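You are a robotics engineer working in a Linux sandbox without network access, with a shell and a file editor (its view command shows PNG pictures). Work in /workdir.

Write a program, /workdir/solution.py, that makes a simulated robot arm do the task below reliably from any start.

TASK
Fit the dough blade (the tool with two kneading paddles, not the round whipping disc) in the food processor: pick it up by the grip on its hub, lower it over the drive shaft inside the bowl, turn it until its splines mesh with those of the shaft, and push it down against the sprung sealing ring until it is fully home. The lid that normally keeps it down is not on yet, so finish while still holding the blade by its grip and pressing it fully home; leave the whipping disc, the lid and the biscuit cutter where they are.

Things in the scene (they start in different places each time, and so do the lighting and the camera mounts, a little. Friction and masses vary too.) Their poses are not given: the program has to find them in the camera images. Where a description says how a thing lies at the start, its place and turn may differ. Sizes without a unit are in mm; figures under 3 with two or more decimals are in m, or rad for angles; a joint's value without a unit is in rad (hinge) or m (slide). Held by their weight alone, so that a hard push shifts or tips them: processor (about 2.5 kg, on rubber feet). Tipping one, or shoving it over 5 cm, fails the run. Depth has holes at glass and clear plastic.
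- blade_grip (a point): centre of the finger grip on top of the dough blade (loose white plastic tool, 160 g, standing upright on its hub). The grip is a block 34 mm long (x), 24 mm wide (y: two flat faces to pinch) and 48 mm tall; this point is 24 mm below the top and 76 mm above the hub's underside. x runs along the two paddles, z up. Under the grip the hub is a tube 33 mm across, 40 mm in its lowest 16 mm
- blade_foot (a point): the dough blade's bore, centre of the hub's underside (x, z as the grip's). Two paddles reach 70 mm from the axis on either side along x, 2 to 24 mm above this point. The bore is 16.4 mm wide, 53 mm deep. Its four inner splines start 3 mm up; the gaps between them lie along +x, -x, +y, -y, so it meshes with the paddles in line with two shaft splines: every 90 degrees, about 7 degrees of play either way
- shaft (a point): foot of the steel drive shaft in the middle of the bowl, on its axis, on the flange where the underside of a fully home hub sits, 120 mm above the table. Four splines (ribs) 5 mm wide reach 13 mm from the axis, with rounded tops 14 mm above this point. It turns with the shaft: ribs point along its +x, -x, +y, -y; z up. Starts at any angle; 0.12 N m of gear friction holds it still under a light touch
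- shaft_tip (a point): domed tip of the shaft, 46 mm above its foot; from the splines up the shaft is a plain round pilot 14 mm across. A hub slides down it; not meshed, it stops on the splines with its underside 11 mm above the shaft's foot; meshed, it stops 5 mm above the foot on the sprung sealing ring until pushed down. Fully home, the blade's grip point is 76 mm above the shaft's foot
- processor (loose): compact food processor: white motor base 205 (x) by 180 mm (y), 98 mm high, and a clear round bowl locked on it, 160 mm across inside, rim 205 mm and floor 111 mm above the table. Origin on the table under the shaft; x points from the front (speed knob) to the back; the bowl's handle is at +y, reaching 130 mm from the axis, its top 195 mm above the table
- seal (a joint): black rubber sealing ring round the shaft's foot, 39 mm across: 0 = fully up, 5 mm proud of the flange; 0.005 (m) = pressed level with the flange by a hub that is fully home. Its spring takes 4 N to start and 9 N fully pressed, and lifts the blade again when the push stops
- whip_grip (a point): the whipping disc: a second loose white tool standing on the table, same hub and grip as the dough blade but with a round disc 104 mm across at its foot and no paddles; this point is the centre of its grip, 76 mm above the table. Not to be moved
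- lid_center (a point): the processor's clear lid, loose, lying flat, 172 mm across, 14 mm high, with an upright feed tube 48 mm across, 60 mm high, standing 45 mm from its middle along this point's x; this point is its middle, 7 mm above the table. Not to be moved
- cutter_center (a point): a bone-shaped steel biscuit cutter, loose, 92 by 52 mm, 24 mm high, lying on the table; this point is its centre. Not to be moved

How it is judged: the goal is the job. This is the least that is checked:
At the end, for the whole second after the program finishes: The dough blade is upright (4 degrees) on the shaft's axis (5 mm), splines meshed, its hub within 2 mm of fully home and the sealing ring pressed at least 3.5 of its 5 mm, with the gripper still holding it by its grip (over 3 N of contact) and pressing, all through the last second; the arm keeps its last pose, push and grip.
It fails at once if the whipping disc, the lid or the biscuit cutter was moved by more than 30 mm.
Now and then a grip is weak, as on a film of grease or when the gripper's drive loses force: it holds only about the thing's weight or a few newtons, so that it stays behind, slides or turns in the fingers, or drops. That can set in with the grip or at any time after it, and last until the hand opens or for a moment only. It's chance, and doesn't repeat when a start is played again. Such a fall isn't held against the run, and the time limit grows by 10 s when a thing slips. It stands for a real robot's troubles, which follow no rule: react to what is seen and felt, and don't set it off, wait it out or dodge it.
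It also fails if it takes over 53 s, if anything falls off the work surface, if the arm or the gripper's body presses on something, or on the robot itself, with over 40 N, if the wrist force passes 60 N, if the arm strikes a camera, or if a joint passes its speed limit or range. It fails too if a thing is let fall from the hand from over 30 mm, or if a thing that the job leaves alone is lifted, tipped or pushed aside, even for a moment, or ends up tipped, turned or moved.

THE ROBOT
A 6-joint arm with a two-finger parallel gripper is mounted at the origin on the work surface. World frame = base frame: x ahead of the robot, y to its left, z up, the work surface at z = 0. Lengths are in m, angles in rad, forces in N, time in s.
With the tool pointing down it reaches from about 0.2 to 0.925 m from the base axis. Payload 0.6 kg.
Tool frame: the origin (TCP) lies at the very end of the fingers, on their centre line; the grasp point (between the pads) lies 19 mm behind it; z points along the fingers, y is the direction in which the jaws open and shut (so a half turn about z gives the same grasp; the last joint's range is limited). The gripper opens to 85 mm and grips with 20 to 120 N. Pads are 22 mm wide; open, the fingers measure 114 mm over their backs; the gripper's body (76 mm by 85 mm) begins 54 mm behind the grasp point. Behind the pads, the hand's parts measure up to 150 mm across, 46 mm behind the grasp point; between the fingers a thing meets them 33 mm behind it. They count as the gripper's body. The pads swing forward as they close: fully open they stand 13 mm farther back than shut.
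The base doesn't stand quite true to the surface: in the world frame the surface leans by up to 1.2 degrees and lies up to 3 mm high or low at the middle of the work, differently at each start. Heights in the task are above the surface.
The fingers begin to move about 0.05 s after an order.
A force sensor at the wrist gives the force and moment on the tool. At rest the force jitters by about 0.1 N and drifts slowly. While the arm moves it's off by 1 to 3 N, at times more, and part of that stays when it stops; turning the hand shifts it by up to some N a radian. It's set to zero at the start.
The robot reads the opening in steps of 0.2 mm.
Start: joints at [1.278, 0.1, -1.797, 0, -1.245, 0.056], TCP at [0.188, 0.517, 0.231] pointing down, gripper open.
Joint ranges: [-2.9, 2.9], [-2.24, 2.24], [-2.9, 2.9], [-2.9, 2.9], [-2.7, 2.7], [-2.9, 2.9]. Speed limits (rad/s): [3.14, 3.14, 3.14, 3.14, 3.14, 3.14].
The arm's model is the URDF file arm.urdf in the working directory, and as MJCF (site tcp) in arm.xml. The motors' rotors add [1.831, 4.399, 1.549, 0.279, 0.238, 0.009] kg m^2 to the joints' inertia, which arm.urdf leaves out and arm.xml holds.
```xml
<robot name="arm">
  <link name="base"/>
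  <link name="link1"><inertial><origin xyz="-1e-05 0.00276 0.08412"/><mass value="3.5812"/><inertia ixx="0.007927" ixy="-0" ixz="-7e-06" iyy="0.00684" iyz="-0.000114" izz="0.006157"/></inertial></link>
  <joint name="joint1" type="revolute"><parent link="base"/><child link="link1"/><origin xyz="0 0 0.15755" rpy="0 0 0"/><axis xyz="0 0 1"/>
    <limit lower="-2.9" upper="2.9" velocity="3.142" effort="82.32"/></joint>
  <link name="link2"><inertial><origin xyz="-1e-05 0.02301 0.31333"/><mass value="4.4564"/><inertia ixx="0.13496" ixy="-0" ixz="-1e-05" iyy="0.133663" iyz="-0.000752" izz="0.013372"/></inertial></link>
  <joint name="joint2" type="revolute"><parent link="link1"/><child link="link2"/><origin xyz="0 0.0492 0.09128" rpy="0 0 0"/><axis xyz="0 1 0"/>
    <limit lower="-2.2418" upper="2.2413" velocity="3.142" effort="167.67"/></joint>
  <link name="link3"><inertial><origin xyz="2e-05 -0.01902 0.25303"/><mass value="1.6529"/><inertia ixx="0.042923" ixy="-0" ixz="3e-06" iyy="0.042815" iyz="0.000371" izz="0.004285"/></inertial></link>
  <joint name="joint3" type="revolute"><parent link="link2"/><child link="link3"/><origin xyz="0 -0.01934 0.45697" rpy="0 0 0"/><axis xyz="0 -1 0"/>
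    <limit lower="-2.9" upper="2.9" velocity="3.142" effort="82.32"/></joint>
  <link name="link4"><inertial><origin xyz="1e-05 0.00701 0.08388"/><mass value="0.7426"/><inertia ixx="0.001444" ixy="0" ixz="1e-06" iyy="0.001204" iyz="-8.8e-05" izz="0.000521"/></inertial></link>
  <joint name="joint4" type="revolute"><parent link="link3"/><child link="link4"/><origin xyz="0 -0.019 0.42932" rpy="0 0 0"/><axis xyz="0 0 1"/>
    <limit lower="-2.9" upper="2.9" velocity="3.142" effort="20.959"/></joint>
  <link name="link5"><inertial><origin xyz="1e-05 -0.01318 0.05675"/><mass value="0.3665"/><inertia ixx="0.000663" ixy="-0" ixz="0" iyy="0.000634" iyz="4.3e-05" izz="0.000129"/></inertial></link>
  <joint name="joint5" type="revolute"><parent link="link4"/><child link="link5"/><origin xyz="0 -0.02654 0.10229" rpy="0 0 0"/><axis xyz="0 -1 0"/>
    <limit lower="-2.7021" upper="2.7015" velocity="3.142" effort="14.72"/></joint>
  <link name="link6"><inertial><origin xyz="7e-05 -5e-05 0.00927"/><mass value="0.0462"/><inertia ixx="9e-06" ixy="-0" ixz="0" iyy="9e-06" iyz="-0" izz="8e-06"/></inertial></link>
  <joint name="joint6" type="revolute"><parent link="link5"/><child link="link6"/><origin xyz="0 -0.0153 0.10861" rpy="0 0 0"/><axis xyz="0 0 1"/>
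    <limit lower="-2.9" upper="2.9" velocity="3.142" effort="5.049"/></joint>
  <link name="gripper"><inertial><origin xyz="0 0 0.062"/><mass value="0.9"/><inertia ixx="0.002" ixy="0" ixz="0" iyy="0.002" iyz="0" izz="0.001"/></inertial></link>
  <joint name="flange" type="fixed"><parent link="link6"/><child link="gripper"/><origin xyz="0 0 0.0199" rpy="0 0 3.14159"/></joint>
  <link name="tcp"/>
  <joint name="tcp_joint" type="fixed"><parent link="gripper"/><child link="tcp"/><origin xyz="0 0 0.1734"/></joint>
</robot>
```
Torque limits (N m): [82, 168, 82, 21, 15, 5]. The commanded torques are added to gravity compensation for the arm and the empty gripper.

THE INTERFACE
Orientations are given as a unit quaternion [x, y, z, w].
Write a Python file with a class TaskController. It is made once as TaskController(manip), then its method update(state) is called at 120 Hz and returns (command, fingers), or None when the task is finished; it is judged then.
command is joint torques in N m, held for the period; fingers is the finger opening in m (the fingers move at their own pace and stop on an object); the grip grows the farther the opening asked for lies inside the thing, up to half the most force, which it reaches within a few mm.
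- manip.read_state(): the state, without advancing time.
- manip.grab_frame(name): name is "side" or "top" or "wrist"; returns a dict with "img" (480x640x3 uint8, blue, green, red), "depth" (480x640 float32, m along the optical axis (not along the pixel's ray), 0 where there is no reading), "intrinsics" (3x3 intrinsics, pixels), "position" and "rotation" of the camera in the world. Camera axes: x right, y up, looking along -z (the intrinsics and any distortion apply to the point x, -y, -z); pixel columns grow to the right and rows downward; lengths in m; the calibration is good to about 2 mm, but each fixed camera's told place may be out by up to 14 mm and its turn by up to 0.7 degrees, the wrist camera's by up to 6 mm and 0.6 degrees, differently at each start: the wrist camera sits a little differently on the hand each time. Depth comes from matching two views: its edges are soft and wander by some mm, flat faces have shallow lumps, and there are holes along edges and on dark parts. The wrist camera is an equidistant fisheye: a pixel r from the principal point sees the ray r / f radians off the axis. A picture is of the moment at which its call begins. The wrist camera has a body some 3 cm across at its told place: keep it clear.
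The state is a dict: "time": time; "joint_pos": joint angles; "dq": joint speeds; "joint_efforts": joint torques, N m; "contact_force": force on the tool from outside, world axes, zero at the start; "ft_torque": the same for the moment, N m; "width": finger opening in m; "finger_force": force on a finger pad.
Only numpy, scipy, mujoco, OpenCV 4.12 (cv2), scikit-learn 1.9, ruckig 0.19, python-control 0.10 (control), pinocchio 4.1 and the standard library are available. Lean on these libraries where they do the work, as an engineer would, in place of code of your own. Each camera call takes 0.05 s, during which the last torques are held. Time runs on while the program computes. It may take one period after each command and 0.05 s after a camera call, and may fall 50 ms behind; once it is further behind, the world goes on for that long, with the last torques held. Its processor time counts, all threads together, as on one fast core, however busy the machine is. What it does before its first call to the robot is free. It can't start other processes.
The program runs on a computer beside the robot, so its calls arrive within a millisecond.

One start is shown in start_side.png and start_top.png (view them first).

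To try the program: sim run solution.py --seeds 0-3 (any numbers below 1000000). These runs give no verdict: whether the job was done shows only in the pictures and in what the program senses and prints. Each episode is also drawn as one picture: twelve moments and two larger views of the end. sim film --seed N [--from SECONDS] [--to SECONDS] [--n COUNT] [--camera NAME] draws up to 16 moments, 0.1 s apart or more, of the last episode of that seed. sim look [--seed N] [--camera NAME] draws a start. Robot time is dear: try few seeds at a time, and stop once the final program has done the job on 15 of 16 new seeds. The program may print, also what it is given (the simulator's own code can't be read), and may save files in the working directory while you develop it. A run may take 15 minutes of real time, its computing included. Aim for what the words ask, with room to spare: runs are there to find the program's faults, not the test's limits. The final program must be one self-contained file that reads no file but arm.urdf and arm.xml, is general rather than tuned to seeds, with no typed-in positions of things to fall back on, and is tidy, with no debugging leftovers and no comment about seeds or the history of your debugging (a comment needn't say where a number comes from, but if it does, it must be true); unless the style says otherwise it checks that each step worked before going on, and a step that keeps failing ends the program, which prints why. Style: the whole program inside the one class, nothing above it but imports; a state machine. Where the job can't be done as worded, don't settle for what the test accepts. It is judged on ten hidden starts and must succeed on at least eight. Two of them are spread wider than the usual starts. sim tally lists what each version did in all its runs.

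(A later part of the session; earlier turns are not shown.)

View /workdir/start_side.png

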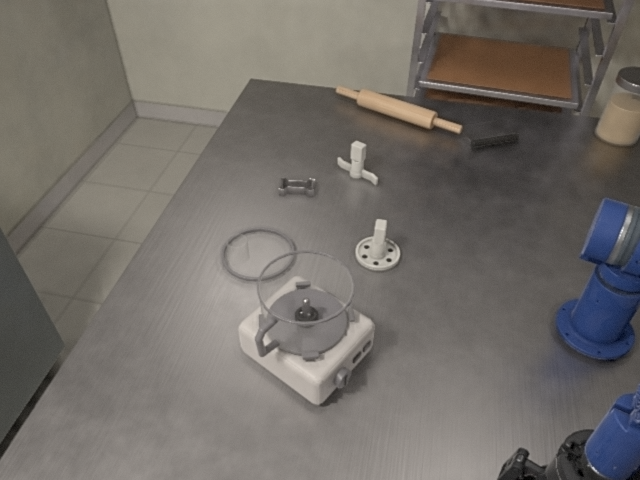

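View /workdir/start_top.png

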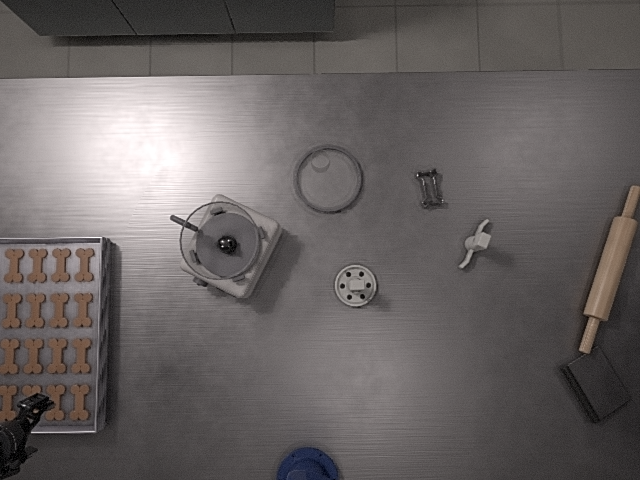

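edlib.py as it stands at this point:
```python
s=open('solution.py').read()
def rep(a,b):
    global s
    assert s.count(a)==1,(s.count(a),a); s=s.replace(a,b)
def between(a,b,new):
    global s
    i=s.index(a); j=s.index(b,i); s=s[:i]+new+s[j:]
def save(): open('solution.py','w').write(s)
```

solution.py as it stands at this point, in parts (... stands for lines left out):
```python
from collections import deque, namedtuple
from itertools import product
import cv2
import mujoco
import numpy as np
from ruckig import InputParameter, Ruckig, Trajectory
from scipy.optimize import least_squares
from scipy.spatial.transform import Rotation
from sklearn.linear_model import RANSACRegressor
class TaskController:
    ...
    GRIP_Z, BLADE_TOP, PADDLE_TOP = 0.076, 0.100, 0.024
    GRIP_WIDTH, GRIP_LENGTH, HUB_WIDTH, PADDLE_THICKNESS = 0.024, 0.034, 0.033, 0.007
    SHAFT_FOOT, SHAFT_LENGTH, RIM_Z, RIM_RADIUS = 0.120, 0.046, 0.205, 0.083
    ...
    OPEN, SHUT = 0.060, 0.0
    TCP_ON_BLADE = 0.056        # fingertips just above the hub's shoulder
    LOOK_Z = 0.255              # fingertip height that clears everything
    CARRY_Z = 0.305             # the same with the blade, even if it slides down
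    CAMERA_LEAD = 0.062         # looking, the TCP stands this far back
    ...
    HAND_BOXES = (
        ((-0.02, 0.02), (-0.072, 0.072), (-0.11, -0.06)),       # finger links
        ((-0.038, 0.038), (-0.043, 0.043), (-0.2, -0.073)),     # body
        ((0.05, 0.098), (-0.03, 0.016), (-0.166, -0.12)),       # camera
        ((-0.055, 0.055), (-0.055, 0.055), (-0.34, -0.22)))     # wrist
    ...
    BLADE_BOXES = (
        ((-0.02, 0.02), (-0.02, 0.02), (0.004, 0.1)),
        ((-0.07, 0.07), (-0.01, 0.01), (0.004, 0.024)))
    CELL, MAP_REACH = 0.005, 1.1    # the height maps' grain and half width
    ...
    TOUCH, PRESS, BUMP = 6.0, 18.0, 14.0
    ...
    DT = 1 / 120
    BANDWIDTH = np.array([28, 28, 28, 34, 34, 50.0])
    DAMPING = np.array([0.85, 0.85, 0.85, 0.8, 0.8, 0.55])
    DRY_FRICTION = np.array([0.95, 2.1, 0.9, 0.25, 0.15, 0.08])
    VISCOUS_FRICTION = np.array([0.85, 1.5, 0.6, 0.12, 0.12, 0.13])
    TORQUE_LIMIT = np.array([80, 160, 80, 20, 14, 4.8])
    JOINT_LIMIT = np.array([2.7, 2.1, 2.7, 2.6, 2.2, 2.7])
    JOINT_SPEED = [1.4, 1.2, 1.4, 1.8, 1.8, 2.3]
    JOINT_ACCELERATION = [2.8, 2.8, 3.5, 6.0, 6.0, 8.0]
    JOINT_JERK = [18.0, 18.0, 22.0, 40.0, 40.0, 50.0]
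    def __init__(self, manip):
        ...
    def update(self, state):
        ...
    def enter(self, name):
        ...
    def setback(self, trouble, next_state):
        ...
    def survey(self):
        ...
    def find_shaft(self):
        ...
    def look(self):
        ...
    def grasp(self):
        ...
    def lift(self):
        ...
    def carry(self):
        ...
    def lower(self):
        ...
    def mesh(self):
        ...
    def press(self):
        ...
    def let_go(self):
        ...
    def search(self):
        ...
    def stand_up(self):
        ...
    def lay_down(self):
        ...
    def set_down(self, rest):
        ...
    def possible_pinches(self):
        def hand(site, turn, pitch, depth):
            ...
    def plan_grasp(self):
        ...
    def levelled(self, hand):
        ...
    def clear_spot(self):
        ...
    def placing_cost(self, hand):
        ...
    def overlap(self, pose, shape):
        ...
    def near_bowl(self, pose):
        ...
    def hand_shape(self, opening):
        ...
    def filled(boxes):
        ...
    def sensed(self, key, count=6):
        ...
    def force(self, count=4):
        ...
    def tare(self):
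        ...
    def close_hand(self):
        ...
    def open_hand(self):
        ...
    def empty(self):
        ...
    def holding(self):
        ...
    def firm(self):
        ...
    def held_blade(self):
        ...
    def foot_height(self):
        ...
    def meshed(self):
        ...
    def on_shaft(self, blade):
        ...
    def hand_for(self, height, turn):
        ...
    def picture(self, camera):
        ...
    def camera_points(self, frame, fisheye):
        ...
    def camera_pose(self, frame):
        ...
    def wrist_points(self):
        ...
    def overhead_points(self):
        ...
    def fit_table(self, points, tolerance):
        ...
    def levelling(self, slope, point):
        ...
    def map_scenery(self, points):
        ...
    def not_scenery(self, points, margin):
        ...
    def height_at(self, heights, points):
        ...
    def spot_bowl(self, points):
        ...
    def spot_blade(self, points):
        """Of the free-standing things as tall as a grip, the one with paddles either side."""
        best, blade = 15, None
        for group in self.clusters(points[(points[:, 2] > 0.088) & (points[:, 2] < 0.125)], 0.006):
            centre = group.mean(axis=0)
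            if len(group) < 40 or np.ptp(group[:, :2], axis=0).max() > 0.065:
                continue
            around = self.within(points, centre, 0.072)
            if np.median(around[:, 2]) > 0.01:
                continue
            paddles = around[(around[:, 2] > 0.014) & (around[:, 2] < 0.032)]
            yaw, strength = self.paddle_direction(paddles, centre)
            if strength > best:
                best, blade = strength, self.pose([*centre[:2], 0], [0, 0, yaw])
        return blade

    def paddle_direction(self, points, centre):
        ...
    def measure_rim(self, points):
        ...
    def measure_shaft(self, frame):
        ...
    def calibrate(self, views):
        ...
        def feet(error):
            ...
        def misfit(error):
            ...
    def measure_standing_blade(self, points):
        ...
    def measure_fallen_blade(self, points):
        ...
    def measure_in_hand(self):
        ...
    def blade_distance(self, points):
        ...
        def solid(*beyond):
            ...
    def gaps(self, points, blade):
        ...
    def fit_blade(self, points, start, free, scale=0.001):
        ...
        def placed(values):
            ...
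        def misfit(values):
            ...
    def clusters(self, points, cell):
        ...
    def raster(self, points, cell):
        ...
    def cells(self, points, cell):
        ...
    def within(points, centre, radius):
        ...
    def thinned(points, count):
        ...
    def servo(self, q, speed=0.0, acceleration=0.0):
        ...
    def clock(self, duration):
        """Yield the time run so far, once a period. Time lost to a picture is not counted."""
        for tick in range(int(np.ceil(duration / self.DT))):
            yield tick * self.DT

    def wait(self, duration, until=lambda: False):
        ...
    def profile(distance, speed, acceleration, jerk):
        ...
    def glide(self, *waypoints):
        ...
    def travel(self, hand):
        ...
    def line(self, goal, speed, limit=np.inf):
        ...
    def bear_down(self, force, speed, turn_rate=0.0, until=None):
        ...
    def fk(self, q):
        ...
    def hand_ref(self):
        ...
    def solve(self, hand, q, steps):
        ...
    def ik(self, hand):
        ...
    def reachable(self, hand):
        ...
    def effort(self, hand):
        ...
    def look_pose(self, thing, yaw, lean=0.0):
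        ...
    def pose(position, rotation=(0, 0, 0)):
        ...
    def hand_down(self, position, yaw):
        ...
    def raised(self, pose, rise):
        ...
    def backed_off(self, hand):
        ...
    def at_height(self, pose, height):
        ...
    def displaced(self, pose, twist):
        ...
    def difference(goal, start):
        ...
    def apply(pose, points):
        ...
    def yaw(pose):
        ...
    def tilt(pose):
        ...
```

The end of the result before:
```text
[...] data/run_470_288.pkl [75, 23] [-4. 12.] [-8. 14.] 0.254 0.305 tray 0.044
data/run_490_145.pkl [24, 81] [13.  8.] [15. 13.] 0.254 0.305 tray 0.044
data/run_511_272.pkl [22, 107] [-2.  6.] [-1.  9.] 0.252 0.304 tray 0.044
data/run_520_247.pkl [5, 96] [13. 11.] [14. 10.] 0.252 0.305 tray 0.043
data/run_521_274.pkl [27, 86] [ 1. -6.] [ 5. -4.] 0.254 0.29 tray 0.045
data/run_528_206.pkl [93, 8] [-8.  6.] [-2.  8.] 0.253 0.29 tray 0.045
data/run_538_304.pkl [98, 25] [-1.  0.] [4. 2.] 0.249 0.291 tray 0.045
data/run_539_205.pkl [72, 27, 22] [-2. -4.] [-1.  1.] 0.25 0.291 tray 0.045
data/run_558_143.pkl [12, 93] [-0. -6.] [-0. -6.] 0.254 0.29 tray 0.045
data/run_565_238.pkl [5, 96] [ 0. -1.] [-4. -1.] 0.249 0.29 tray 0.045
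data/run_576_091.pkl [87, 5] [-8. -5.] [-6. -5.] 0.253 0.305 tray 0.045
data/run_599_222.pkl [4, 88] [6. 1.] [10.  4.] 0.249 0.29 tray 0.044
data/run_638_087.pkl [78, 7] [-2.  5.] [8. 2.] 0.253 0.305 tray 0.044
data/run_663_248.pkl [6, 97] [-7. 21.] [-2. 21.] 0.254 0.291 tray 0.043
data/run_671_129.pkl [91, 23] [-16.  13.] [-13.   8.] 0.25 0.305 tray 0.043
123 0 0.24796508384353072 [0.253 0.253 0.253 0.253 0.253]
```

```bash
cd /workdir; python - <<'E'
from edlib import *
rep("if np.median(around[:, 2]) > 0.01:","if np.median(around[:, 2]) > 0.01 or (around[:, 2] > 0.125).sum() > 10:")
rep("best, blade = 15, None","best, blade = 35, None")
save()
E
sed -n 1,480p solution.py; wc solution.py; awk 'length>105' solution.py; python -m pyflakes solution.py
```

```text
from collections import deque, namedtuple
from itertools import product

import cv2
import mujoco
import numpy as np
from ruckig import InputParameter, Ruckig, Trajectory
from scipy.optimize import least_squares
from scipy.spatial.transform import Rotation
from sklearn.linear_model import RANSACRegressor


class TaskController:
    """Fits the dough blade on the processor's shaft and holds it pressed home.

    A state machine. Each state is a generator that yields one torque command
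    per period and returns the name of the next state.

    Poses are 4x4 matrices in the table frame (z = height above the surface).
    The blade's frame is at its foot, x along the paddles, z up the hub.
    """

    # Sizes of the things, m.
    GRIP_Z, BLADE_TOP, PADDLE_TOP = 0.076, 0.100, 0.024
    GRIP_WIDTH, GRIP_LENGTH, HUB_WIDTH, PADDLE_THICKNESS = 0.024, 0.034, 0.033, 0.007
    SHAFT_FOOT, SHAFT_LENGTH, RIM_Z, RIM_RADIUS = 0.120, 0.046, 0.205, 0.083

    # The hand.
    OPEN, SHUT = 0.060, 0.0
    TCP_ON_BLADE = 0.056        # fingertips just above the hub's shoulder
    LOOK_Z = 0.255              # fingertip height that clears everything
    CARRY_Z = 0.305             # the same with the blade, even if it slides down
    CAMERA_LEAD = 0.062         # looking, the TCP stands this far back
    # Boxes round the hand behind its fingers, as x, y, z ranges in the tool frame.
    HAND_BOXES = (
        ((-0.02, 0.02), (-0.072, 0.072), (-0.11, -0.06)),       # finger links
        ((-0.038, 0.038), (-0.043, 0.043), (-0.2, -0.073)),     # body
        ((0.05, 0.098), (-0.03, 0.016), (-0.166, -0.12)),       # camera
        ((-0.055, 0.055), (-0.055, 0.055), (-0.34, -0.22)))     # wrist
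    # Boxes round the blade, in its frame.
    BLADE_BOXES = (
        ((-0.02, 0.02), (-0.02, 0.02), (0.004, 0.1)),
        ((-0.07, 0.07), (-0.01, 0.01), (0.004, 0.024)))
    CELL, MAP_REACH = 0.005, 1.1    # the height maps' grain and half width

    # A way to hold the blade: the hand's pose in the blade's frame, the width of the
    # part pinched, the opening to come in with, its cost, and the state that it leads to.
    Pinch = namedtuple("Pinch", "hand width opening cost purpose")

    # Forces, N.
    TOUCH, PRESS, BUMP = 6.0, 18.0, 14.0

    # The arm.
    DT = 1 / 120
    BANDWIDTH = np.array([28, 28, 28, 34, 34, 50.0])
    DAMPING = np.array([0.85, 0.85, 0.85, 0.8, 0.8, 0.55])
    DRY_FRICTION = np.array([0.95, 2.1, 0.9, 0.25, 0.15, 0.08])
    VISCOUS_FRICTION = np.array([0.85, 1.5, 0.6, 0.12, 0.12, 0.13])
    TORQUE_LIMIT = np.array([80, 160, 80, 20, 14, 4.8])
    JOINT_LIMIT = np.array([2.7, 2.1, 2.7, 2.6, 2.2, 2.7])
    JOINT_SPEED = [1.4, 1.2, 1.4, 1.8, 1.8, 2.3]
    JOINT_ACCELERATION = [2.8, 2.8, 3.5, 6.0, 6.0, 8.0]
    JOINT_JERK = [18.0, 18.0, 22.0, 40.0, 40.0, 50.0]

    def __init__(self, manip):
        self.model = mujoco.MjModel.from_xml_path("arm.xml")
        self.model.opt.gravity[:] = 0       # the robot compensates it
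        self.data = mujoco.MjData(self.model)
        self.manip = manip
        self.rays = {}
        self.table = np.eye(4)              # world frame -> table frame
        self.mount_error = np.eye(4)        # true wrist camera in the told one
        self.recent = deque(maxlen=12)      # the latest states
        self.torques = deque(maxlen=12)
        self.force_zero = np.zeros(3)
        self.push = 0.0                     # downward feed-forward force
        self.opening = self.OPEN
        self.state = self.q_ref = self.q_park = None
        self.hand_shapes = {}
        self.blade_shape = self.filled(self.BLADE_BOXES)
        self.pinches = list(self.possible_pinches())
        self.scenery = self.obstacles = None    # height maps, without the blade
        self.mapped_shaft = None            # where the maps have the shaft
        self.map_shift = np.zeros(2)        # table frame -> the maps' frame
        self.shaft = None                   # shaft's foot, x along a rib
        self.blade = None                   # where the loose blade is
        self.in_hand = None                 # blade in the tool frame
        self.gripped = None                 # the same when the fingers closed
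        self.pinch = None                   # how it is held
        self.trouble = ""
        self.visits = {}
        # name: (what it does, how often it may be entered)
        self.states = {
            "SURVEY": (self.survey, 3),
            "FIND_SHAFT": (self.find_shaft, 3),
            "LOOK": (self.look, 8),
            "GRASP": (self.grasp, 6),
            "LIFT": (self.lift, 5),
            "CARRY": (self.carry, 4),
            "LOWER": (self.lower, 5),
            "MESH": (self.mesh, 3),
            "PRESS": (self.press, 4),
            "LET_GO": (self.let_go, 6),
            "SEARCH": (self.search, 3),
            "STAND_UP": (self.stand_up, 3),
            "LAY_DOWN": (self.lay_down, 2),
        }
        self.running = self.enter("SURVEY")

    # ------------------------------------------------------------------
    # The state machine

    def update(self, state):
        self.state = state
        self.recent.append(state)
        if self.q_ref is None:
            self.q_ref = self.q_park = np.array(state["joint_pos"])
        while self.running is not None:
            try:
                return next(self.running), self.opening
            except StopIteration as ended:
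                self.running = self.enter(ended.value)
        return None

    def enter(self, name):
        if name == "DONE":
            print("Done: the blade is meshed, held and pressed home.")
            return None
        action, limit = self.states[name]
        self.visits[name] = self.visits.get(name, 0) + 1
        if self.visits[name] > limit:
            print(f"Giving up after {limit} tries of {name}: {self.trouble}.")
            return None
        return action()

    def setback(self, trouble, next_state):
        self.trouble = trouble
        print(f"{self.state['time']:.1f} s: {trouble}; going to {next_state}.")
        return next_state

    # ------------------------------------------------------------------
    # The states

    def survey(self):
        """Find the bowl and the blade roughly, from above."""
        yield from self.wait(0.03)
        points = yield from self.overhead_points()
        bowl, blade = self.spot_bowl(points), self.spot_blade(points)
        if bowl is None or blade is None:
            return self.setback("the bowl or the blade is not in view", "SURVEY")
        self.shaft = self.pose([*bowl, self.SHAFT_FOOT])
        self.blade = blade
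        self.map_scenery(points)
        return "FIND_SHAFT"

    def find_shaft(self):
        """View the shaft three ways: this also calibrates camera and table."""
        outward = np.arctan2(self.shaft[1, 3], self.shaft[0, 3])
        views = []
        for turn, lean in ((np.pi / 2, 0.0), (0.0, 0.4), (-np.pi / 2, 0.0)):
            hand = self.look_pose(self.shaft, outward + turn, lean)
            yield from self.travel(hand)
            frame = yield from self.picture("wrist")
            view = self.measure_shaft(frame)
            if view is None:
                return self.setback("the shaft is not seen", "FIND_SHAFT")
            views.append(view)
        if not self.calibrate(views):
            return self.setback("the views of the shaft disagree", "FIND_SHAFT")
        return "LOOK"

    def look(self):
        """Measure the blade's pose with the wrist camera."""
        hands = [self.look_pose(self.blade, self.yaw(self.blade) + turn) for turn in (0, np.pi)]
        yield from self.travel(min(hands, key=self.effort))
        points = yield from self.wrist_points()
        points = self.not_scenery(self.within(points, self.blade[:, 3], 0.12), 0.005)
        blade = self.measure_standing_blade(points)
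        if blade is None:
            blade = self.measure_fallen_blade(points)
        if blade is None:
            return self.setback("the blade is not where it was expected", "SEARCH")
        self.blade = blade
        return "GRASP"

    def grasp(self):
        """Pinch the grip's flat faces from above, or whatever a fallen blade offers."""
        plan = self.plan_grasp()
        if plan is None:
            return self.setback("there is no room to reach the blade", "LOOK")
        hand, self.pinch = plan
        self.opening = self.pinch.opening
        near = self.backed_off(hand)
        high = self.at_height(near, max(self.LOOK_Z, near[2, 3]))
        if self.tilt(hand) < 0.1:
            yield from self.glide(self.ik(high), self.ik(near))
        else:
            yield from self.glide(self.ik(high))
            yield from self.line(near, 0.25)
        yield from self.tare()
        if (yield from self.line(hand, 0.09, limit=self.BUMP)):
            return self.setback("the fingers bumped into something", "LET_GO")
        self.in_hand = np.linalg.inv(self.pinch.hand)
        yield from self.close_hand()
        if not self.holding():
            return self.setback("the fingers have no firm hold", "LET_GO")
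        if self.pinch.purpose != "LIFT":
            return self.pinch.purpose
        if not (yield from self.measure_in_hand()):
            return self.setback("the blade is not seen in the hand", "LET_GO")
        self.gripped = self.in_hand
        return "LOWER" if self.on_shaft(self.held_blade()) else "LIFT"

    def lift(self):
        """Lift a little and see that the blade has come along."""
        start = self.hand_ref()
        yield from self.line(self.raised(start, 0.015), 0.08)
        if (yield from self.measure_in_hand()) and self.firm():
            return "CARRY"
        yield from self.tare()
        yield from self.line(start, 0.03, limit=self.TOUCH)
        return self.setback("the blade did not come along", "LET_GO")

    def carry(self):
        """Bring the blade over the shaft, its paddles in line with the ribs."""
        up = self.at_height(self.hand_ref(), self.CARRY_Z)
        over = min((self.at_height(self.hand_for(0, k * np.pi / 2), self.CARRY_Z) for k in range(4)),
                   key=self.effort)
        if self.near_bowl(up):
            if (yield from self.line(up, 0.12, limit=self.BUMP)):
                return self.setback("the blade is stuck", "LET_GO")
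            yield from self.glide(self.ik(over))
        else:
            yield from self.glide(self.ik(up), self.ik(over))
        if self.empty():
            return self.setback("the blade was lost on the way", "SEARCH")
        if not (yield from self.measure_in_hand()) or self.tilt(self.held_blade()) > 0.35:
            return self.setback("the blade has turned in the fingers", "STAND_UP")
        return "LOWER"

    def lower(self):
        """Slide the hub down the shaft until something bears it."""
        bumped = False
        if self.foot_height() > self.SHAFT_LENGTH:
            turn = self.yaw(np.linalg.inv(self.shaft) @ self.held_blade())
            turn = np.round(turn / (np.pi / 2)) * np.pi / 2
            yield from self.line(self.hand_for(self.foot_height(), turn), 0.05)
            yield from self.tare()
            bumped = yield from self.line(self.hand_for(self.SHAFT_LENGTH + 0.008, turn), 0.12,
                                          limit=self.BUMP)
        if not bumped:
            yield from self.tare()
            yield from self.bear_down(self.TOUCH, 0.03)
        if not (yield from self.measure_in_hand()):
            return self.setback("the blade was lost in the bowl", "LET_GO")
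        if self.foot_height() > 0.03:
            self.push = 0.0
            yield from self.line(self.at_height(self.hand_ref(), self.CARRY_Z), 0.12)
            centre = self.measure_rim((yield from self.wrist_points()))
            if centre is not None:
                self.shaft[:2, 3] = centre
            yield from self.measure_in_hand()
            return self.setback("the blade caught on the rim or the shaft's tip", "LOWER")
        if not self.firm():
            return self.setback("the blade has slipped in the fingers", "LET_GO")
        return "PRESS" if self.meshed() else "MESH"

    def mesh(self):
        """Turn under a light push until the hub drops between the ribs."""
        yield from self.bear_down(self.TOUCH, 0.02, turn_rate=np.copysign(0.5, self.q_ref[5]),
                                  until=self.meshed)
        if not (yield from self.measure_in_hand()) or not self.firm():
            return self.setback("the blade slipped while being turned", "LET_GO")
        if not self.meshed():
            return self.setback("the splines did not mesh", "LET_GO")
        return "PRESS"

    def press(self):
        """Push the hub home against the ring and check that it stays there."""
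        yield from self.bear_down(self.PRESS, 0.012)
        yield from self.wait(0.3)
        if not (yield from self.measure_in_hand()) or not self.firm():
            return self.setback("the grip gave way under the push", "LET_GO")
        if not self.on_shaft(self.held_blade()) or self.foot_height() > 0.0025:
            return self.setback("the blade is not fully home", "LET_GO")
        yield from self.wait(0.1)
        if self.force()[2] < 0.7 * self.PRESS or not self.holding():
            return self.setback("the push did not hold", "PRESS")
        return "DONE"

    def let_go(self):
        """Open the hand on the supported blade and back away, to grip afresh."""
        self.push, self.q_ref = 0.0, np.array(self.state["joint_pos"])
        if self.in_hand is not None:
            self.blade = self.held_blade()
        yield from self.open_hand()
        yield from self.line(self.backed_off(self.hand_ref()), 0.2)
        return "LOOK"

    def search(self):
        """Clear the top camera's view and find the blade as what is new in it."""
        yield from self.open_hand()
        yield from self.travel(self.at_height(self.fk(self.q_park)[0], self.LOOK_Z))
        points = yield from self.overhead_points()
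        points[:, :2] -= self.map_shift
        points = self.not_scenery(points, 0.01)
        hand = self.hand_ref()[:2, 3]
        groups = [group for group in self.clusters(points, 0.008)
                  if len(group) > 60 and np.linalg.norm(group[:, :2].mean(axis=0) - hand) > 0.12]
        if not groups:
            return self.setback("the blade is nowhere to be seen", "SEARCH")
        centre = max(groups, key=len).mean(axis=0)
        self.blade = self.pose(centre, [0, 0, np.arctan2(centre[1], centre[0])])
        return "LOOK"

    def stand_up(self):
        """Set a blade that is held askew upright on the table."""
        return (yield from self.set_down(np.eye(4)))

    def lay_down(self):
        """Put a blade that is held by hub or paddle on the table, where its grip can be reached."""
        tilts = [self.hand_down([0, 0, 0], 0) @ self.pose([0, 0, 0], [roll, pitch, 0]) @ self.in_hand
                 for roll, pitch in product((-0.7, -0.35, 0, 0.35, 0.7), (-0.5, -0.25, 0, 0.25, 0.5))]
        rests = [self.pose([0, 0, -self.apply(blade, self.blade_shape)[:, 2].min()]) @ blade
                 for blade in tilts]
        lowest = min(rests, key=lambda blade: self.apply(blade, self.blade_shape)[:, 2].mean())
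        lowest[:2, 3] -= self.apply(lowest, self.blade_shape)[:, :2].mean(axis=0)
        return (yield from self.set_down(lowest))

    def set_down(self, rest):
        """Take the blade to a clear spot and lower it, lying like `rest`, until it touches."""
        yield from self.tare()
        if (yield from self.line(self.at_height(self.hand_ref(), self.CARRY_Z), 0.2, limit=self.BUMP)):
            return self.setback("the blade is stuck", "LET_GO")
        spot = self.clear_spot()
        hand = min((self.pose([*spot, 0], [0, 0, turn]) @ rest @ np.linalg.inv(self.in_hand)
                    for turn in np.arange(0, 2 * np.pi, np.pi / 8)), key=self.placing_cost)
        if not self.reachable(hand):
            yield from self.line(self.at_height(self.hand_ref(), 0.005), 0.06, limit=self.TOUCH)
            return self.setback("the arm cannot turn the blade that way", "LET_GO")
        yield from self.glide(self.ik(self.at_height(hand, self.CARRY_Z)))
        yield from self.tare()
        if not self.empty() and not (yield from self.line(self.raised(hand, 0.02), 0.25, self.BUMP)):
            yield from self.tare()
            yield from self.line(self.raised(hand, -0.04), 0.03, limit=self.TOUCH)
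        if self.empty():
            return self.setback("the blade was lost before it was set down", "SEARCH")
        return "LET_GO"

    # ------------------------------------------------------------------
    # Choosing how to hold the blade and where to put it

    def possible_pinches(self):
        def hand(site, turn, pitch, depth):
            return self.hand_down(site, turn) @ self.pose([0, 0, 0], [0, pitch, 0]) @ self.pose([0, 0, depth])

        for turn in (0, np.pi):
            yield self.Pinch(self.hand_down([0, 0, self.TCP_ON_BLADE], turn), self.GRIP_WIDTH,
                             self.OPEN, 0, "LIFT")
        for quarter, pitch, depth in product(range(4), np.radians([0, 20, -20, 40, -40, 55, -55]),
                                             (0.011, 0.004)):
            yield self.Pinch(hand([0, 0, self.GRIP_Z], quarter * np.pi / 2, pitch, depth),
                             self.GRIP_LENGTH if quarter % 2 else self.GRIP_WIDTH,
                             self.OPEN, 2.5 + pitch ** 2 - 30 * depth, "STAND_UP")
        # Last resorts: the hub's tube, and the root and the end of each paddle.
        sites = [([0, 0, 0.04], turn, self.HUB_WIDTH) for turn in np.arange(0, np.pi, np.pi / 8)]
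        for side in (-1, 1):
            sites += [([side * 0.037, 0, 0.013], 0, self.PADDLE_THICKNESS),
                      ([side * 0.058, side * -0.004, 0.013], -0.38, self.PADDLE_THICKNESS)]
        for (site, turn, width), flip, pitch in product(sites, (0, np.pi), np.radians(range(0, 360, 15))):
            pose = hand(site, turn + flip, pitch, 0.008)
            opening = width + 0.014
            if self.blade_distance(self.apply(pose, self.hand_shape(opening))).min() > 0.002:
                yield self.Pinch(pose, width, opening, 5, "LAY_DOWN")

    def plan_grasp(self):
        """The best pinch that there is room and reach for, as (hand pose, pinch)."""
        options = []
        for pinch in self.pinches:
            hand = self.blade @ pinch.hand
            if pinch.purpose == "STAND_UP":
                hand = self.levelled(hand)
            if hand[2, 2] < -np.cos(1.0):
                shape = self.hand_shape(pinch.opening)
                overlap = max(self.overlap(pose, shape) for pose in (hand, self.backed_off(hand)))
                if overlap < 0.01:
                    options.append((pinch.cost + 300 * overlap + self.tilt(hand) ** 2, hand, pinch))
        best, least = None, np.inf
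        for cost, hand, pinch in sorted(options, key=lambda option: option[0]):
            if cost < least and self.reachable(hand):
                cost += 0.05 * self.effort(hand)
                if cost < least:
                    best, least = (hand, pinch), cost
        return best

    def levelled(self, hand):
        """Level jaws that slope a little: closing, they will roll the blade into line."""
        axis = hand[:3, 1]
        slope = np.arcsin(np.clip(axis[2], -1, 1))
        if abs(slope) > 0.3:
            return hand
        return self.displaced(hand, np.r_[0, 0, 0, np.cross([0, 0, slope], axis) / np.cos(slope)])

    def clear_spot(self):
        """A place on the table within easy reach, well clear of things, ahead if possible."""
        room = self.CELL * cv2.distanceTransform((self.obstacles == 0).astype(np.uint8), cv2.DIST_L2, 5)
        spots = (np.argwhere(room > 0) + 0.5) * self.CELL - self.MAP_REACH - self.map_shift
        score = (np.minimum(room[room > 0], 0.15)
                 - np.maximum(np.abs(np.hypot(*spots.T) - 0.53) - 0.07, 0)
                 - 0.15 * np.abs(spots[:, 1]))
        return spots[np.argmax(score)]

    def placing_cost(self, hand):
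        if not self.reachable(hand):
            return np.inf
        high = self.at_height(hand, self.CARRY_Z)
        shape = np.vstack([self.hand_shape(self.OPEN), self.apply(self.in_hand, self.blade_shape)])
        way = [self.fk(q)[0] for q in np.linspace(self.q_ref, self.ik(high), 10)]
        return self.effort(high) + 1000 * max(self.overlap(pose, shape) for pose in way + [hand])

    def overlap(self, pose, shape):
        """How deep a shape at that pose would reach into the table or the things on it."""
        points = self.apply(pose, shape)
        radius = np.linalg.norm(points[:, :2] - self.shaft[:2, 3], axis=1)
        ground = np.select([radius < 0.012, radius < self.RIM_RADIUS - 0.005],
                           [self.SHAFT_FOOT + self.SHAFT_LENGTH, self.SHAFT_FOOT],
                           self.height_at(self.obstacles, points))
        return max(0.0, np.max(ground + 0.003 - points[:, 2]))

    def near_bowl(self, pose):
        return np.linalg.norm(pose[:2, 3] - self.shaft[:2, 3]) < 0.22

    def hand_shape(self, opening):
        """Points through the hand, in the tool frame, at that finger opening."""
        if opening not in self.hand_shapes:
            inner, outer = opening / 2, opening / 2 + 0.014
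            fingers = (((-0.011, 0.011), (inner, outer), (-0.06, -0.002)),
                       ((-0.011, 0.011), (-outer, -inner), (-0.06, -0.002)))
            self.hand_shapes[opening] = self.filled(fingers + self.HAND_BOXES)
        return self.hand_shapes[opening]

    @staticmethod
    def filled(boxes):
        """A lattice of points through the boxes."""
        return np.array([point for box in boxes for point in product(
            *(np.linspace(low, high, int((high - low) / 0.02) + 2) for low, high in box))])

    # ------------------------------------------------------------------
    # What the hand feels and holds

    def sensed(self, key, count=6):
        return np.mean([state[key] for state in list(self.recent)[-count:]], axis=0)

    def force(self, count=4):
        return self.sensed("contact_force", count) - self.force_zero

    def tare(self):
        yield from self.wait(0.15)
        self.force_zero = self.sensed("contact_force", 10)

    def close_hand(self):
        self.opening = self.SHUT
        yield from self.wait(0.15)
        yield from self.wait(1.0, until=lambda: np.ptp([s["width"] for s in self.recent]) < 3e-4)

    def open_hand(self):
        self.opening, self.in_hand = self.pinch.opening if self.pinch else self.OPEN, None
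        yield from self.wait(0.8, until=lambda: self.state["width"] > self.opening - 0.002)

    def empty(self):
        """Whether the fingers have closed on nothing."""
        return self.opening == self.SHUT and self.state["width"] < 0.6 * self.pinch.width

    def holding(self):
        return abs(self.state["width"] - self.pinch.width) < 0.004 and self.sensed("finger_force") > 15

    def firm(self):
        """Whether the blade is held, and still as it was gripped."""
        return self.holding() and np.linalg.norm(self.in_hand[:3, 3] - self.gripped[:3, 3]) < 0.002

  976  5155 47740 solution.py
            return self.hand_down(site, turn) @ self.pose([0, 0, 0], [0, pitch, 0]) @ self.pose([0, 0, depth])
        for (site, turn, width), flip, pitch in product(sites, (0, np.pi), np.radians(range(0, 360, 15))):
```

```bash
cd /workdir; python - <<'E'
from edlib import *
rep("""            return self.hand_down(site, turn) @ self.pose([0, 0, 0], [0, pitch, 0]) @ self.pose([0, 0, depth])""","""            pitched = self.hand_down(site, turn) @ self.pose([0, 0, 0], [0, pitch, 0])
            return pitched @ self.pose([0, 0, depth])""")
rep("""        for (site, turn, width), flip, pitch in product(sites, (0, np.pi), np.radians(range(0, 360, 15))):""","""        pitches = np.radians(range(0, 360, 15))
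        for (site, turn, width), flip, pitch in product(sites, (0, np.pi), pitches):""")
rep("""        self.opening, self.in_hand = self.pinch.opening if self.pinch else self.OPEN, None
""","""        self.opening = self.pinch.opening if self.pinch else self.OPEN
        self.in_hand = None
""")
rep("""Yield the time run so far, once a period. Time lost to a picture is not counted.""","""Yield the time run so far, once a period.""")
rep("""    def force(self, count=4):
        return self.sensed("contact_force", count)""","""    def force(self):
        return self.sensed("contact_force", 4)""")
save()
E
sim run solution.py --seeds 1000-1007
```

```text
seed 1000: ran (18.1 s, 0.09 s of it while the program computed)
  peaks (forces smoothed over 0.04 s; joint_speed as a share of its limit): {'wrist_N': 19.13, 'joint_speed': 0.69}
  printed:
    Done: the blade is meshed, held and pressed home.
seed 1001: ran (25.01 s, 0.09 s of it while the program computed)
  peaks (forces smoothed over 0.04 s; joint_speed as a share of its limit): {'wrist_N': 18.91, 'joint_speed': 0.69}
  printed:
    10.8 s: the blade did not come along; going to LET_GO.
    Done: the blade is meshed, held and pressed home.
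seed 1002: ran (18.18 s, 0.1 s of it while the program computed)
  peaks (forces smoothed over 0.04 s; joint_speed as a share of its limit): {'wrist_N': 19.05, 'joint_speed': 0.69}
  printed:
    Done: the blade is meshed, held and pressed home.
seed 1003: ran (18.12 s, 0.09 s of it while the program computed)
  peaks (forces smoothed over 0.04 s; joint_speed as a share of its limit): {'wrist_N': 19.02, 'joint_speed': 0.69}
  printed:
    Done: the blade is meshed, held and pressed home.
seed 1004: ran (18.05 s, 0.05 s of it while the program computed)
  peaks (forces smoothed over 0.04 s; joint_speed as a share of its limit): {'wrist_N': 18.27, 'joint_speed': 0.69}
  printed:
    Done: the blade is meshed, held and pressed home.
seed 1005: ran (25.03 s, 0.06 s of it while the program computed)
  peaks (forces smoothed over 0.04 s; joint_speed as a share of its limit): {'wrist_N': 22.46, 'joint_speed': 0.69}
  printed:
    16.9 s: the grip gave way under the push; going to LET_GO.
    Done: the blade is meshed, held and pressed home.
seed 1006: ran (18.02 s, 0.06 s of it while the program computed)
  peaks (forces smoothed over 0.04 s; joint_speed as a share of its limit): {'wrist_N': 18.22, 'joint_speed': 0.69}
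  printed:
    Done: the blade is meshed, held and pressed home.
seed 1007: ran (17.86 s, 0.08 s of it while the program computed)
  peaks (forces smoothed over 0.04 s; joint_speed as a share of its limit): {'wrist_N': 18.13, 'joint_speed': 0.69}
  printed:
    Done: the blade is meshed, held and pressed home.
seed 1000 drawn, picture: /workdir/pics/film_32_1000.png
seed 1001 drawn, picture: /workdir/pics/film_32_1001.png
seed 1002 drawn, picture: /workdir/pics/film_32_1002.png
seed 1003 drawn, picture: /workdir/pics/film_32_1003.png
seed 1004 drawn, picture: /workdir/pics/film_32_1004.png
seed 1005 drawn, picture: /workdir/pics/film_32_1005.png
seed 1006 drawn, picture: /workdir/pics/film_32_1006.png
seed 1007 drawn, picture: /workdir/pics/film_32_1007.png
8 run
```

```bash
cd /workdir; sim film --seed 1005 --from 23.5 --to 25.0 --n 4 --camera wrist; sim run solution.py --seeds 1008-1015 | grep -v drawn; sim tally | tail -2
```

```text
picture: /workdir/pics/part_3_1005.png
seed 1008: ran (18.07 s, 0.09 s of it while the program computed)
  peaks (forces smoothed over 0.04 s; joint_speed as a share of its limit): {'wrist_N': 19.1, 'joint_speed': 0.69}
  printed:
    Done: the blade is meshed, held and pressed home.
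seed 1009: ran (17.9 s, 0.09 s of it while the program computed)
  peaks (forces smoothed over 0.04 s; joint_speed as a share of its limit): {'wrist_N': 17.46, 'joint_speed': 0.69}
  printed:
    Done: the blade is meshed, held and pressed home.
seed 1010: ran (23.6 s, 0.09 s of it while the program computed)
  peaks (forces smoothed over 0.04 s; joint_speed as a share of its limit): {'wrist_N': 22.36, 'joint_speed': 0.69}
  printed:
    15.6 s: the blade has slipped in the fingers; going to LET_GO.
    Done: the blade is meshed, held and pressed home.
seed 1011: ran (17.6 s, 0.09 s of it while the program computed)
  peaks (forces smoothed over 0.04 s; joint_speed as a share of its limit): {'wrist_N': 18.89, 'joint_speed': 0.69}
  printed:
    Done: the blade is meshed, held and pressed home.
seed 1012: ran (17.49 s, 0.07 s of it while the program computed)
  peaks (forces smoothed over 0.04 s; joint_speed as a share of its limit): {'wrist_N': 18.54, 'joint_speed': 0.69}
  printed:
    Done: the blade is meshed, held and pressed home.
seed 1013: ran (17.72 s, 0.09 s of it while the program computed)
  peaks (forces smoothed over 0.04 s; joint_speed as a share of its limit): {'wrist_N': 18.17, 'joint_speed': 0.69}
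  printed:
    Done: the blade is meshed, held and pressed home.
seed 1014: ran (18.19 s, 0.08 s of it while the program computed)
  peaks (forces smoothed over 0.04 s; joint_speed as a share of its limit): {'wrist_N': 18.64, 'joint_speed': 0.69}
  printed:
    Done: the blade is meshed, held and pressed home.
seed 1015: ran (23.95 s, 0.05 s of it while the program computed)
  peaks (forces smoothed over 0.04 s; joint_speed as a share of its limit): {'wrist_N': 22.24, 'joint_speed': 0.69}
  printed:
    16.0 s: the blade has slipped in the fingers; going to LET_GO.
    Done: the blade is meshed, held and pressed home.
8 run
version 13, staged.py: 1 runs, on seeds 17; peak wrist force 19 N, highest fall 174 mm, largest shift of a thing to be left alone 0 mm
version 14, solution.py as it stands: 16 runs, on seeds 1000-1015; peak wrist force 22 N, highest fall 0 mm, largest shift of a thing to be left alone 0 mm
```

```bash
cd /workdir; python -c "
import cv2,glob,numpy as np
im=[cv2.resize(cv2.imread(sorted(glob.glob(f'pics/film_*_{s}.png'))[-1])[675:,:600],(480,360)) for s in range(1000,1016)]
cv2.imwrite('m.png',np.vstack([np.hstack(im[i:i+4]) for i in range(0,16,4)]))
a=cv2.imread('pics/part_3_1005.png',0);print(a.shape)
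H,W=300,400
if a.shape[1]==1200: T=[a[r*H:(r+1)*H,c*W:(c+1)*W] for r,c in((0,0),(0,1),(0,2),(1,0))]
else: H,W=a.shape[0]//2,a.shape[1]//2;T=[a[r*H:(r+1)*H,c*W:(c+1)*W] for r in(0,1) for c in(0,1)]
m=np.zeros((H,W),'uint8');m[int(.2*H):int(.58*H),int(.3*W):int(.72*W)]=1
for t in T[1:]:print(cv2.findTransformECC(T[0],t,np.eye(2,3,dtype='f4'),cv2.MOTION_AFFINE,(3,100,1e-7),m,3)[1].round(4).ravel())
"
```

View /workdir/m.png

View /workdir/pics/part_3_1005.png

```text
(900, 1200)
Traceback (most recent call last):
  File "<string>", line 10, in <module>
    for t in T[1:]:print(cv2.findTransformECC(T[0],t,np.eye(2,3,dtype='f4'),cv2.MOTION_AFFINE,(3,100,1e-7),m,3)[1].round(4).ravel())
                         ~~~~~~~~~~~~~~~~~~~~^^^^^^^^^^^^^^^^^^^^^^^^^^^^^^^^^^^^^^^^^^^^^^^^^^^^^^^^^^^^^^^^^^
cv2.error: OpenCV(4.12.0) /io/opencv/modules/video/src/ecc.cpp:589: error: (-7:Iterations do not converge) The algorithm stopped before its convergence. The correlation is going to be minimized. Images may be uncorrelated or non-overlapped in function 'findTransformECC'
```

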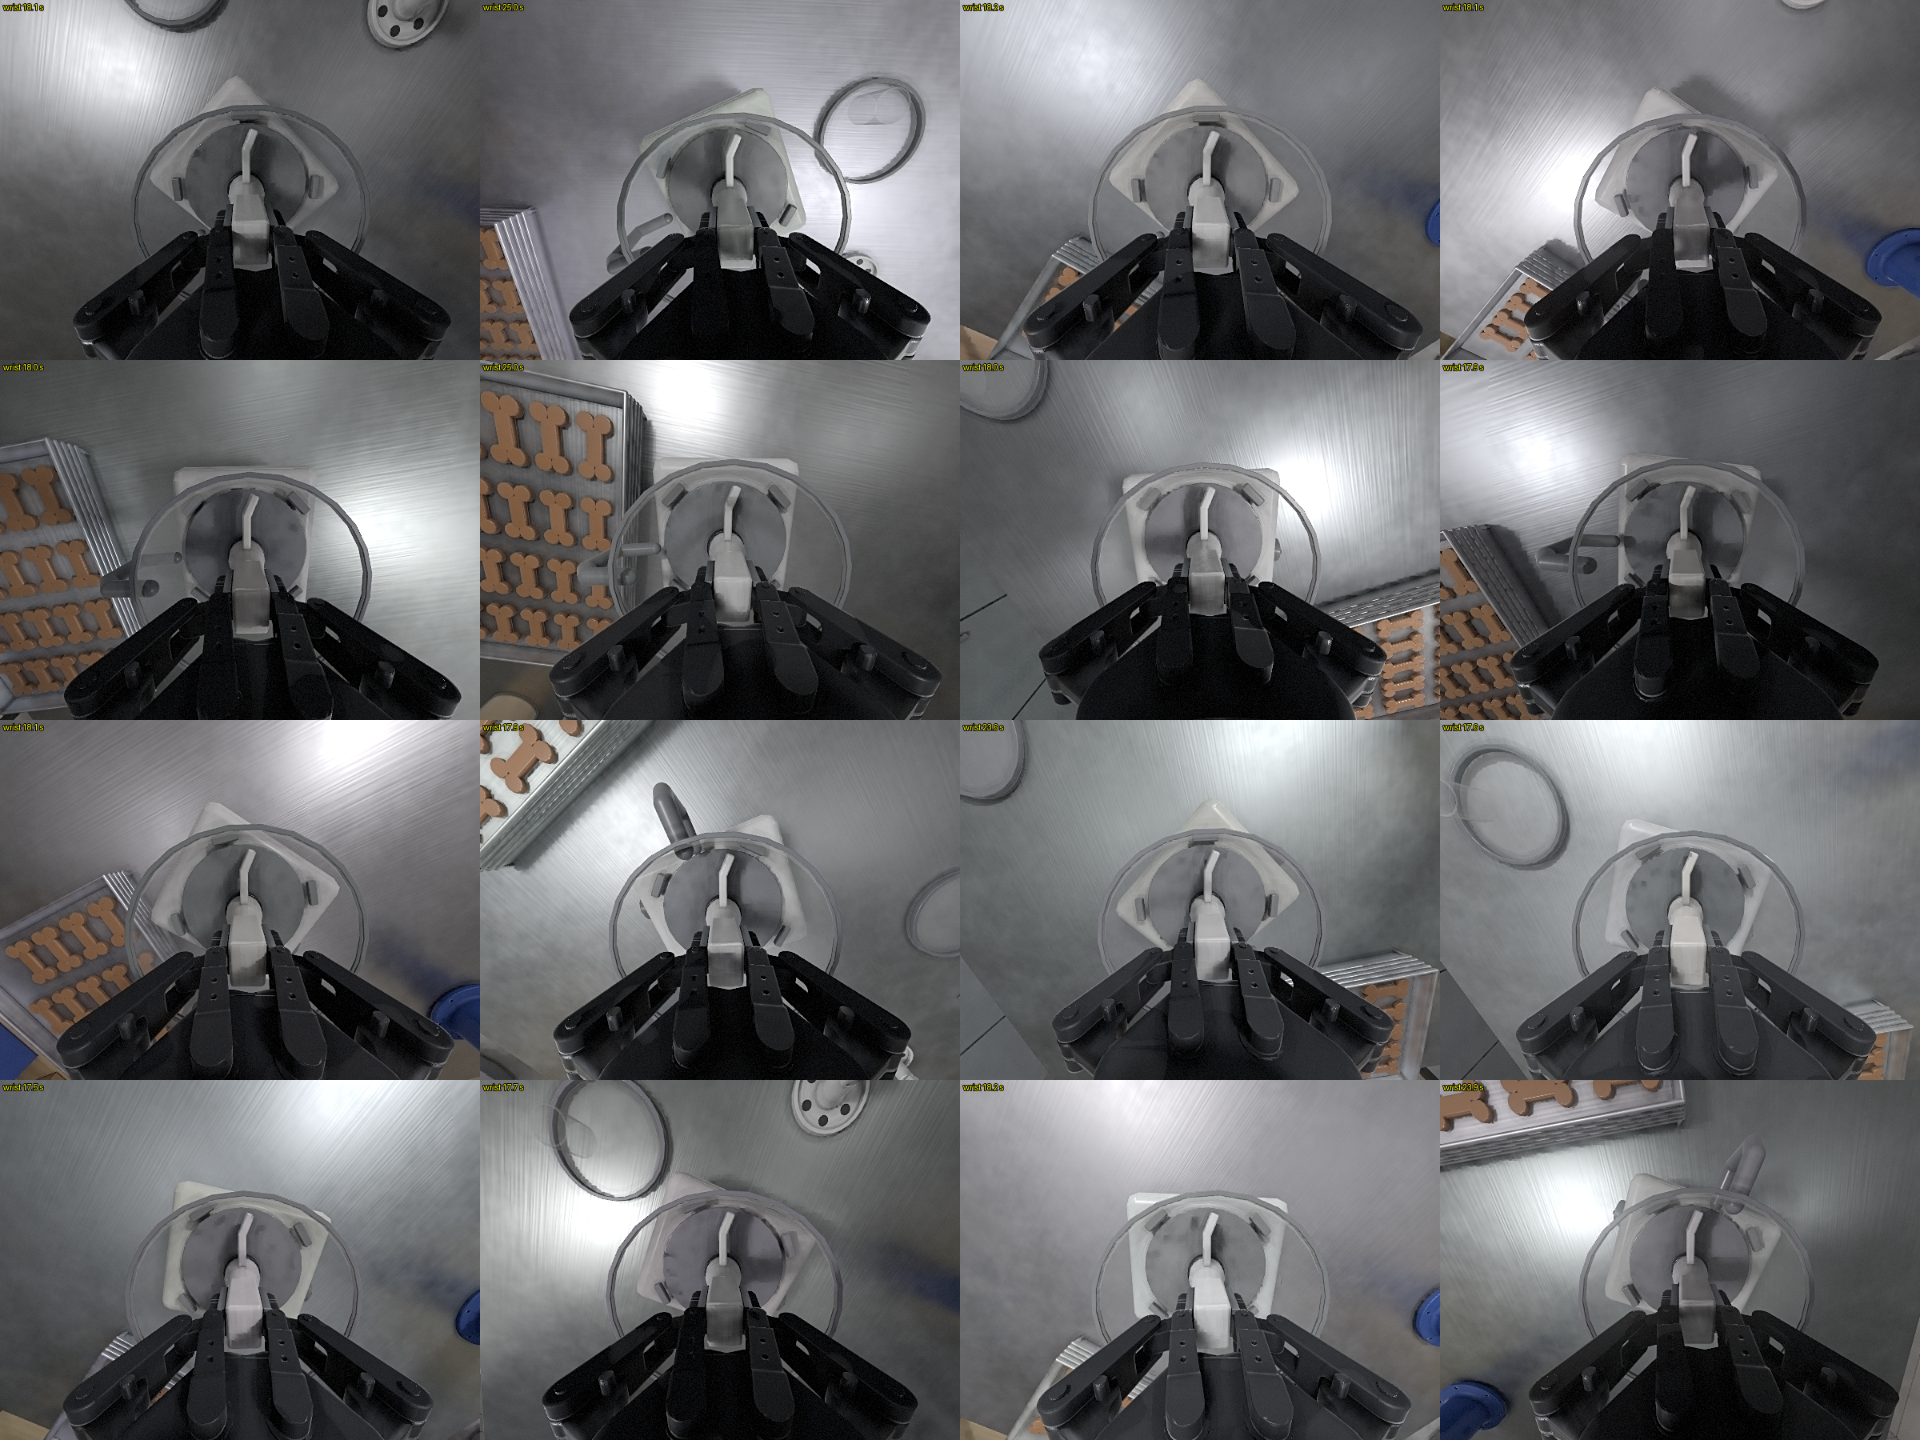

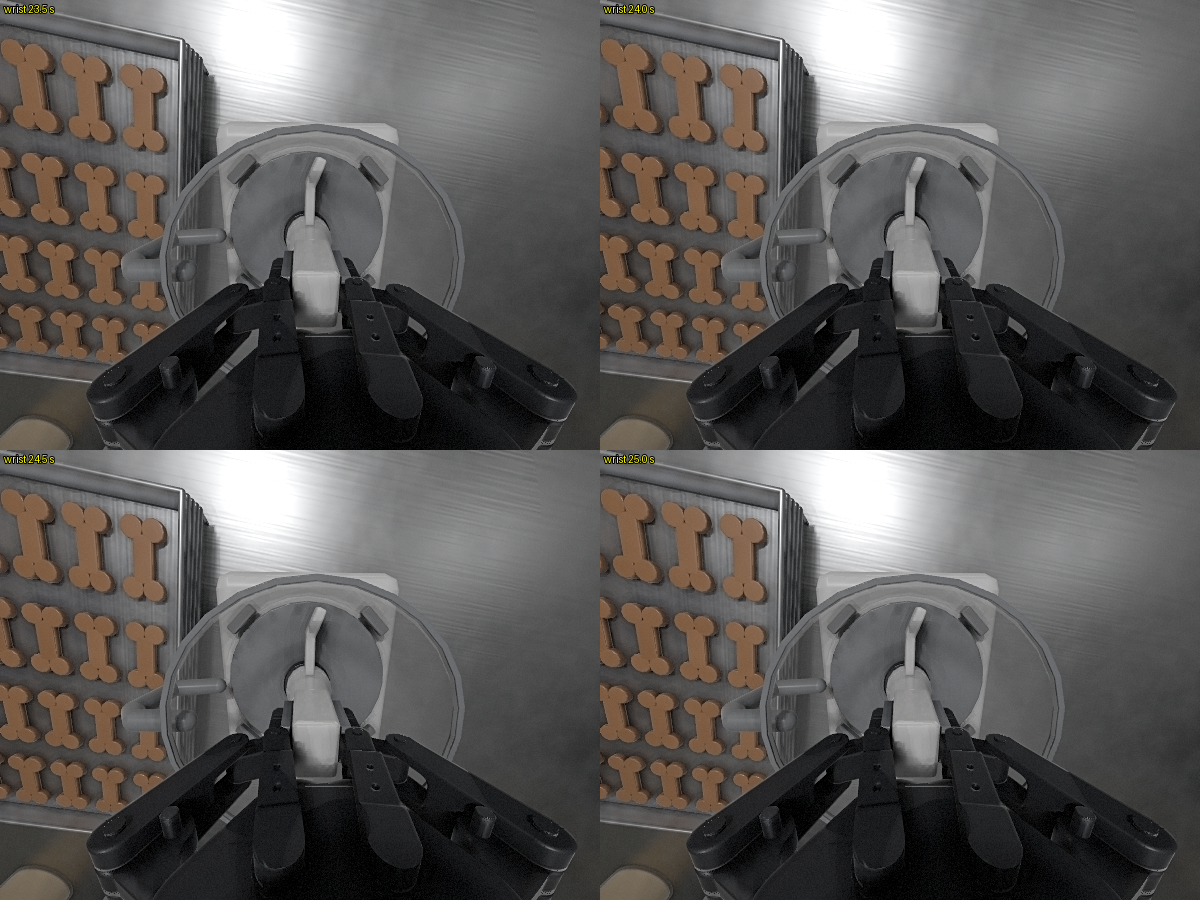

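```bash
cd /workdir; python -c "
import cv2,numpy as np
a=cv2.imread('pics/part_3_1005.png',0);H,W=450,600
T=[a[r*H:(r+1)*H,c*W:(c+1)*W] for r in(0,1) for c in(0,1)]
for name,box in(('rim',(115,260,410,475)),('blade',(150,260,290,335))):
  m=np.zeros((H,W),'uint8');m[box[0]:box[1],box[2]:box[3]]=1
  print(name,[cv2.findTransformECC(T[0],t,np.eye(2,3,dtype='f4'),cv2.MOTION_TRANSLATION,(3,100,1e-7),m,3)[1][:,2].round(2).tolist() for t in T[1:]])
"; mkdir -p dev && mv data dev.py staged.py probe.py grab.py off*.py ed1.py edlib.py u.py pl.py *tail.py *.sh m.png p.png dev/; rm -rf __pycache__; grep -n -i 'seed\|debug\|open(' solution.py; ls; sim tally | tail -1
```

```text
rim [[0.009999999776482582, -0.009999999776482582], [0.009999999776482582, -0.009999999776482582], [0.009999999776482582, -0.009999999776482582]]
blade [[-0.0, 0.0], [-0.0, 0.0], [-0.0, 0.009999999776482582]]
arm.urdf
arm.xml
dev
pics
solution.py
start_side.png
start_top.png
version 14, solution.py as it stands: 16 runs, on seeds 1000-1015; peak wrist force 22 N, highest fall 0 mm, largest shift of a thing to be left alone 0 mm
```

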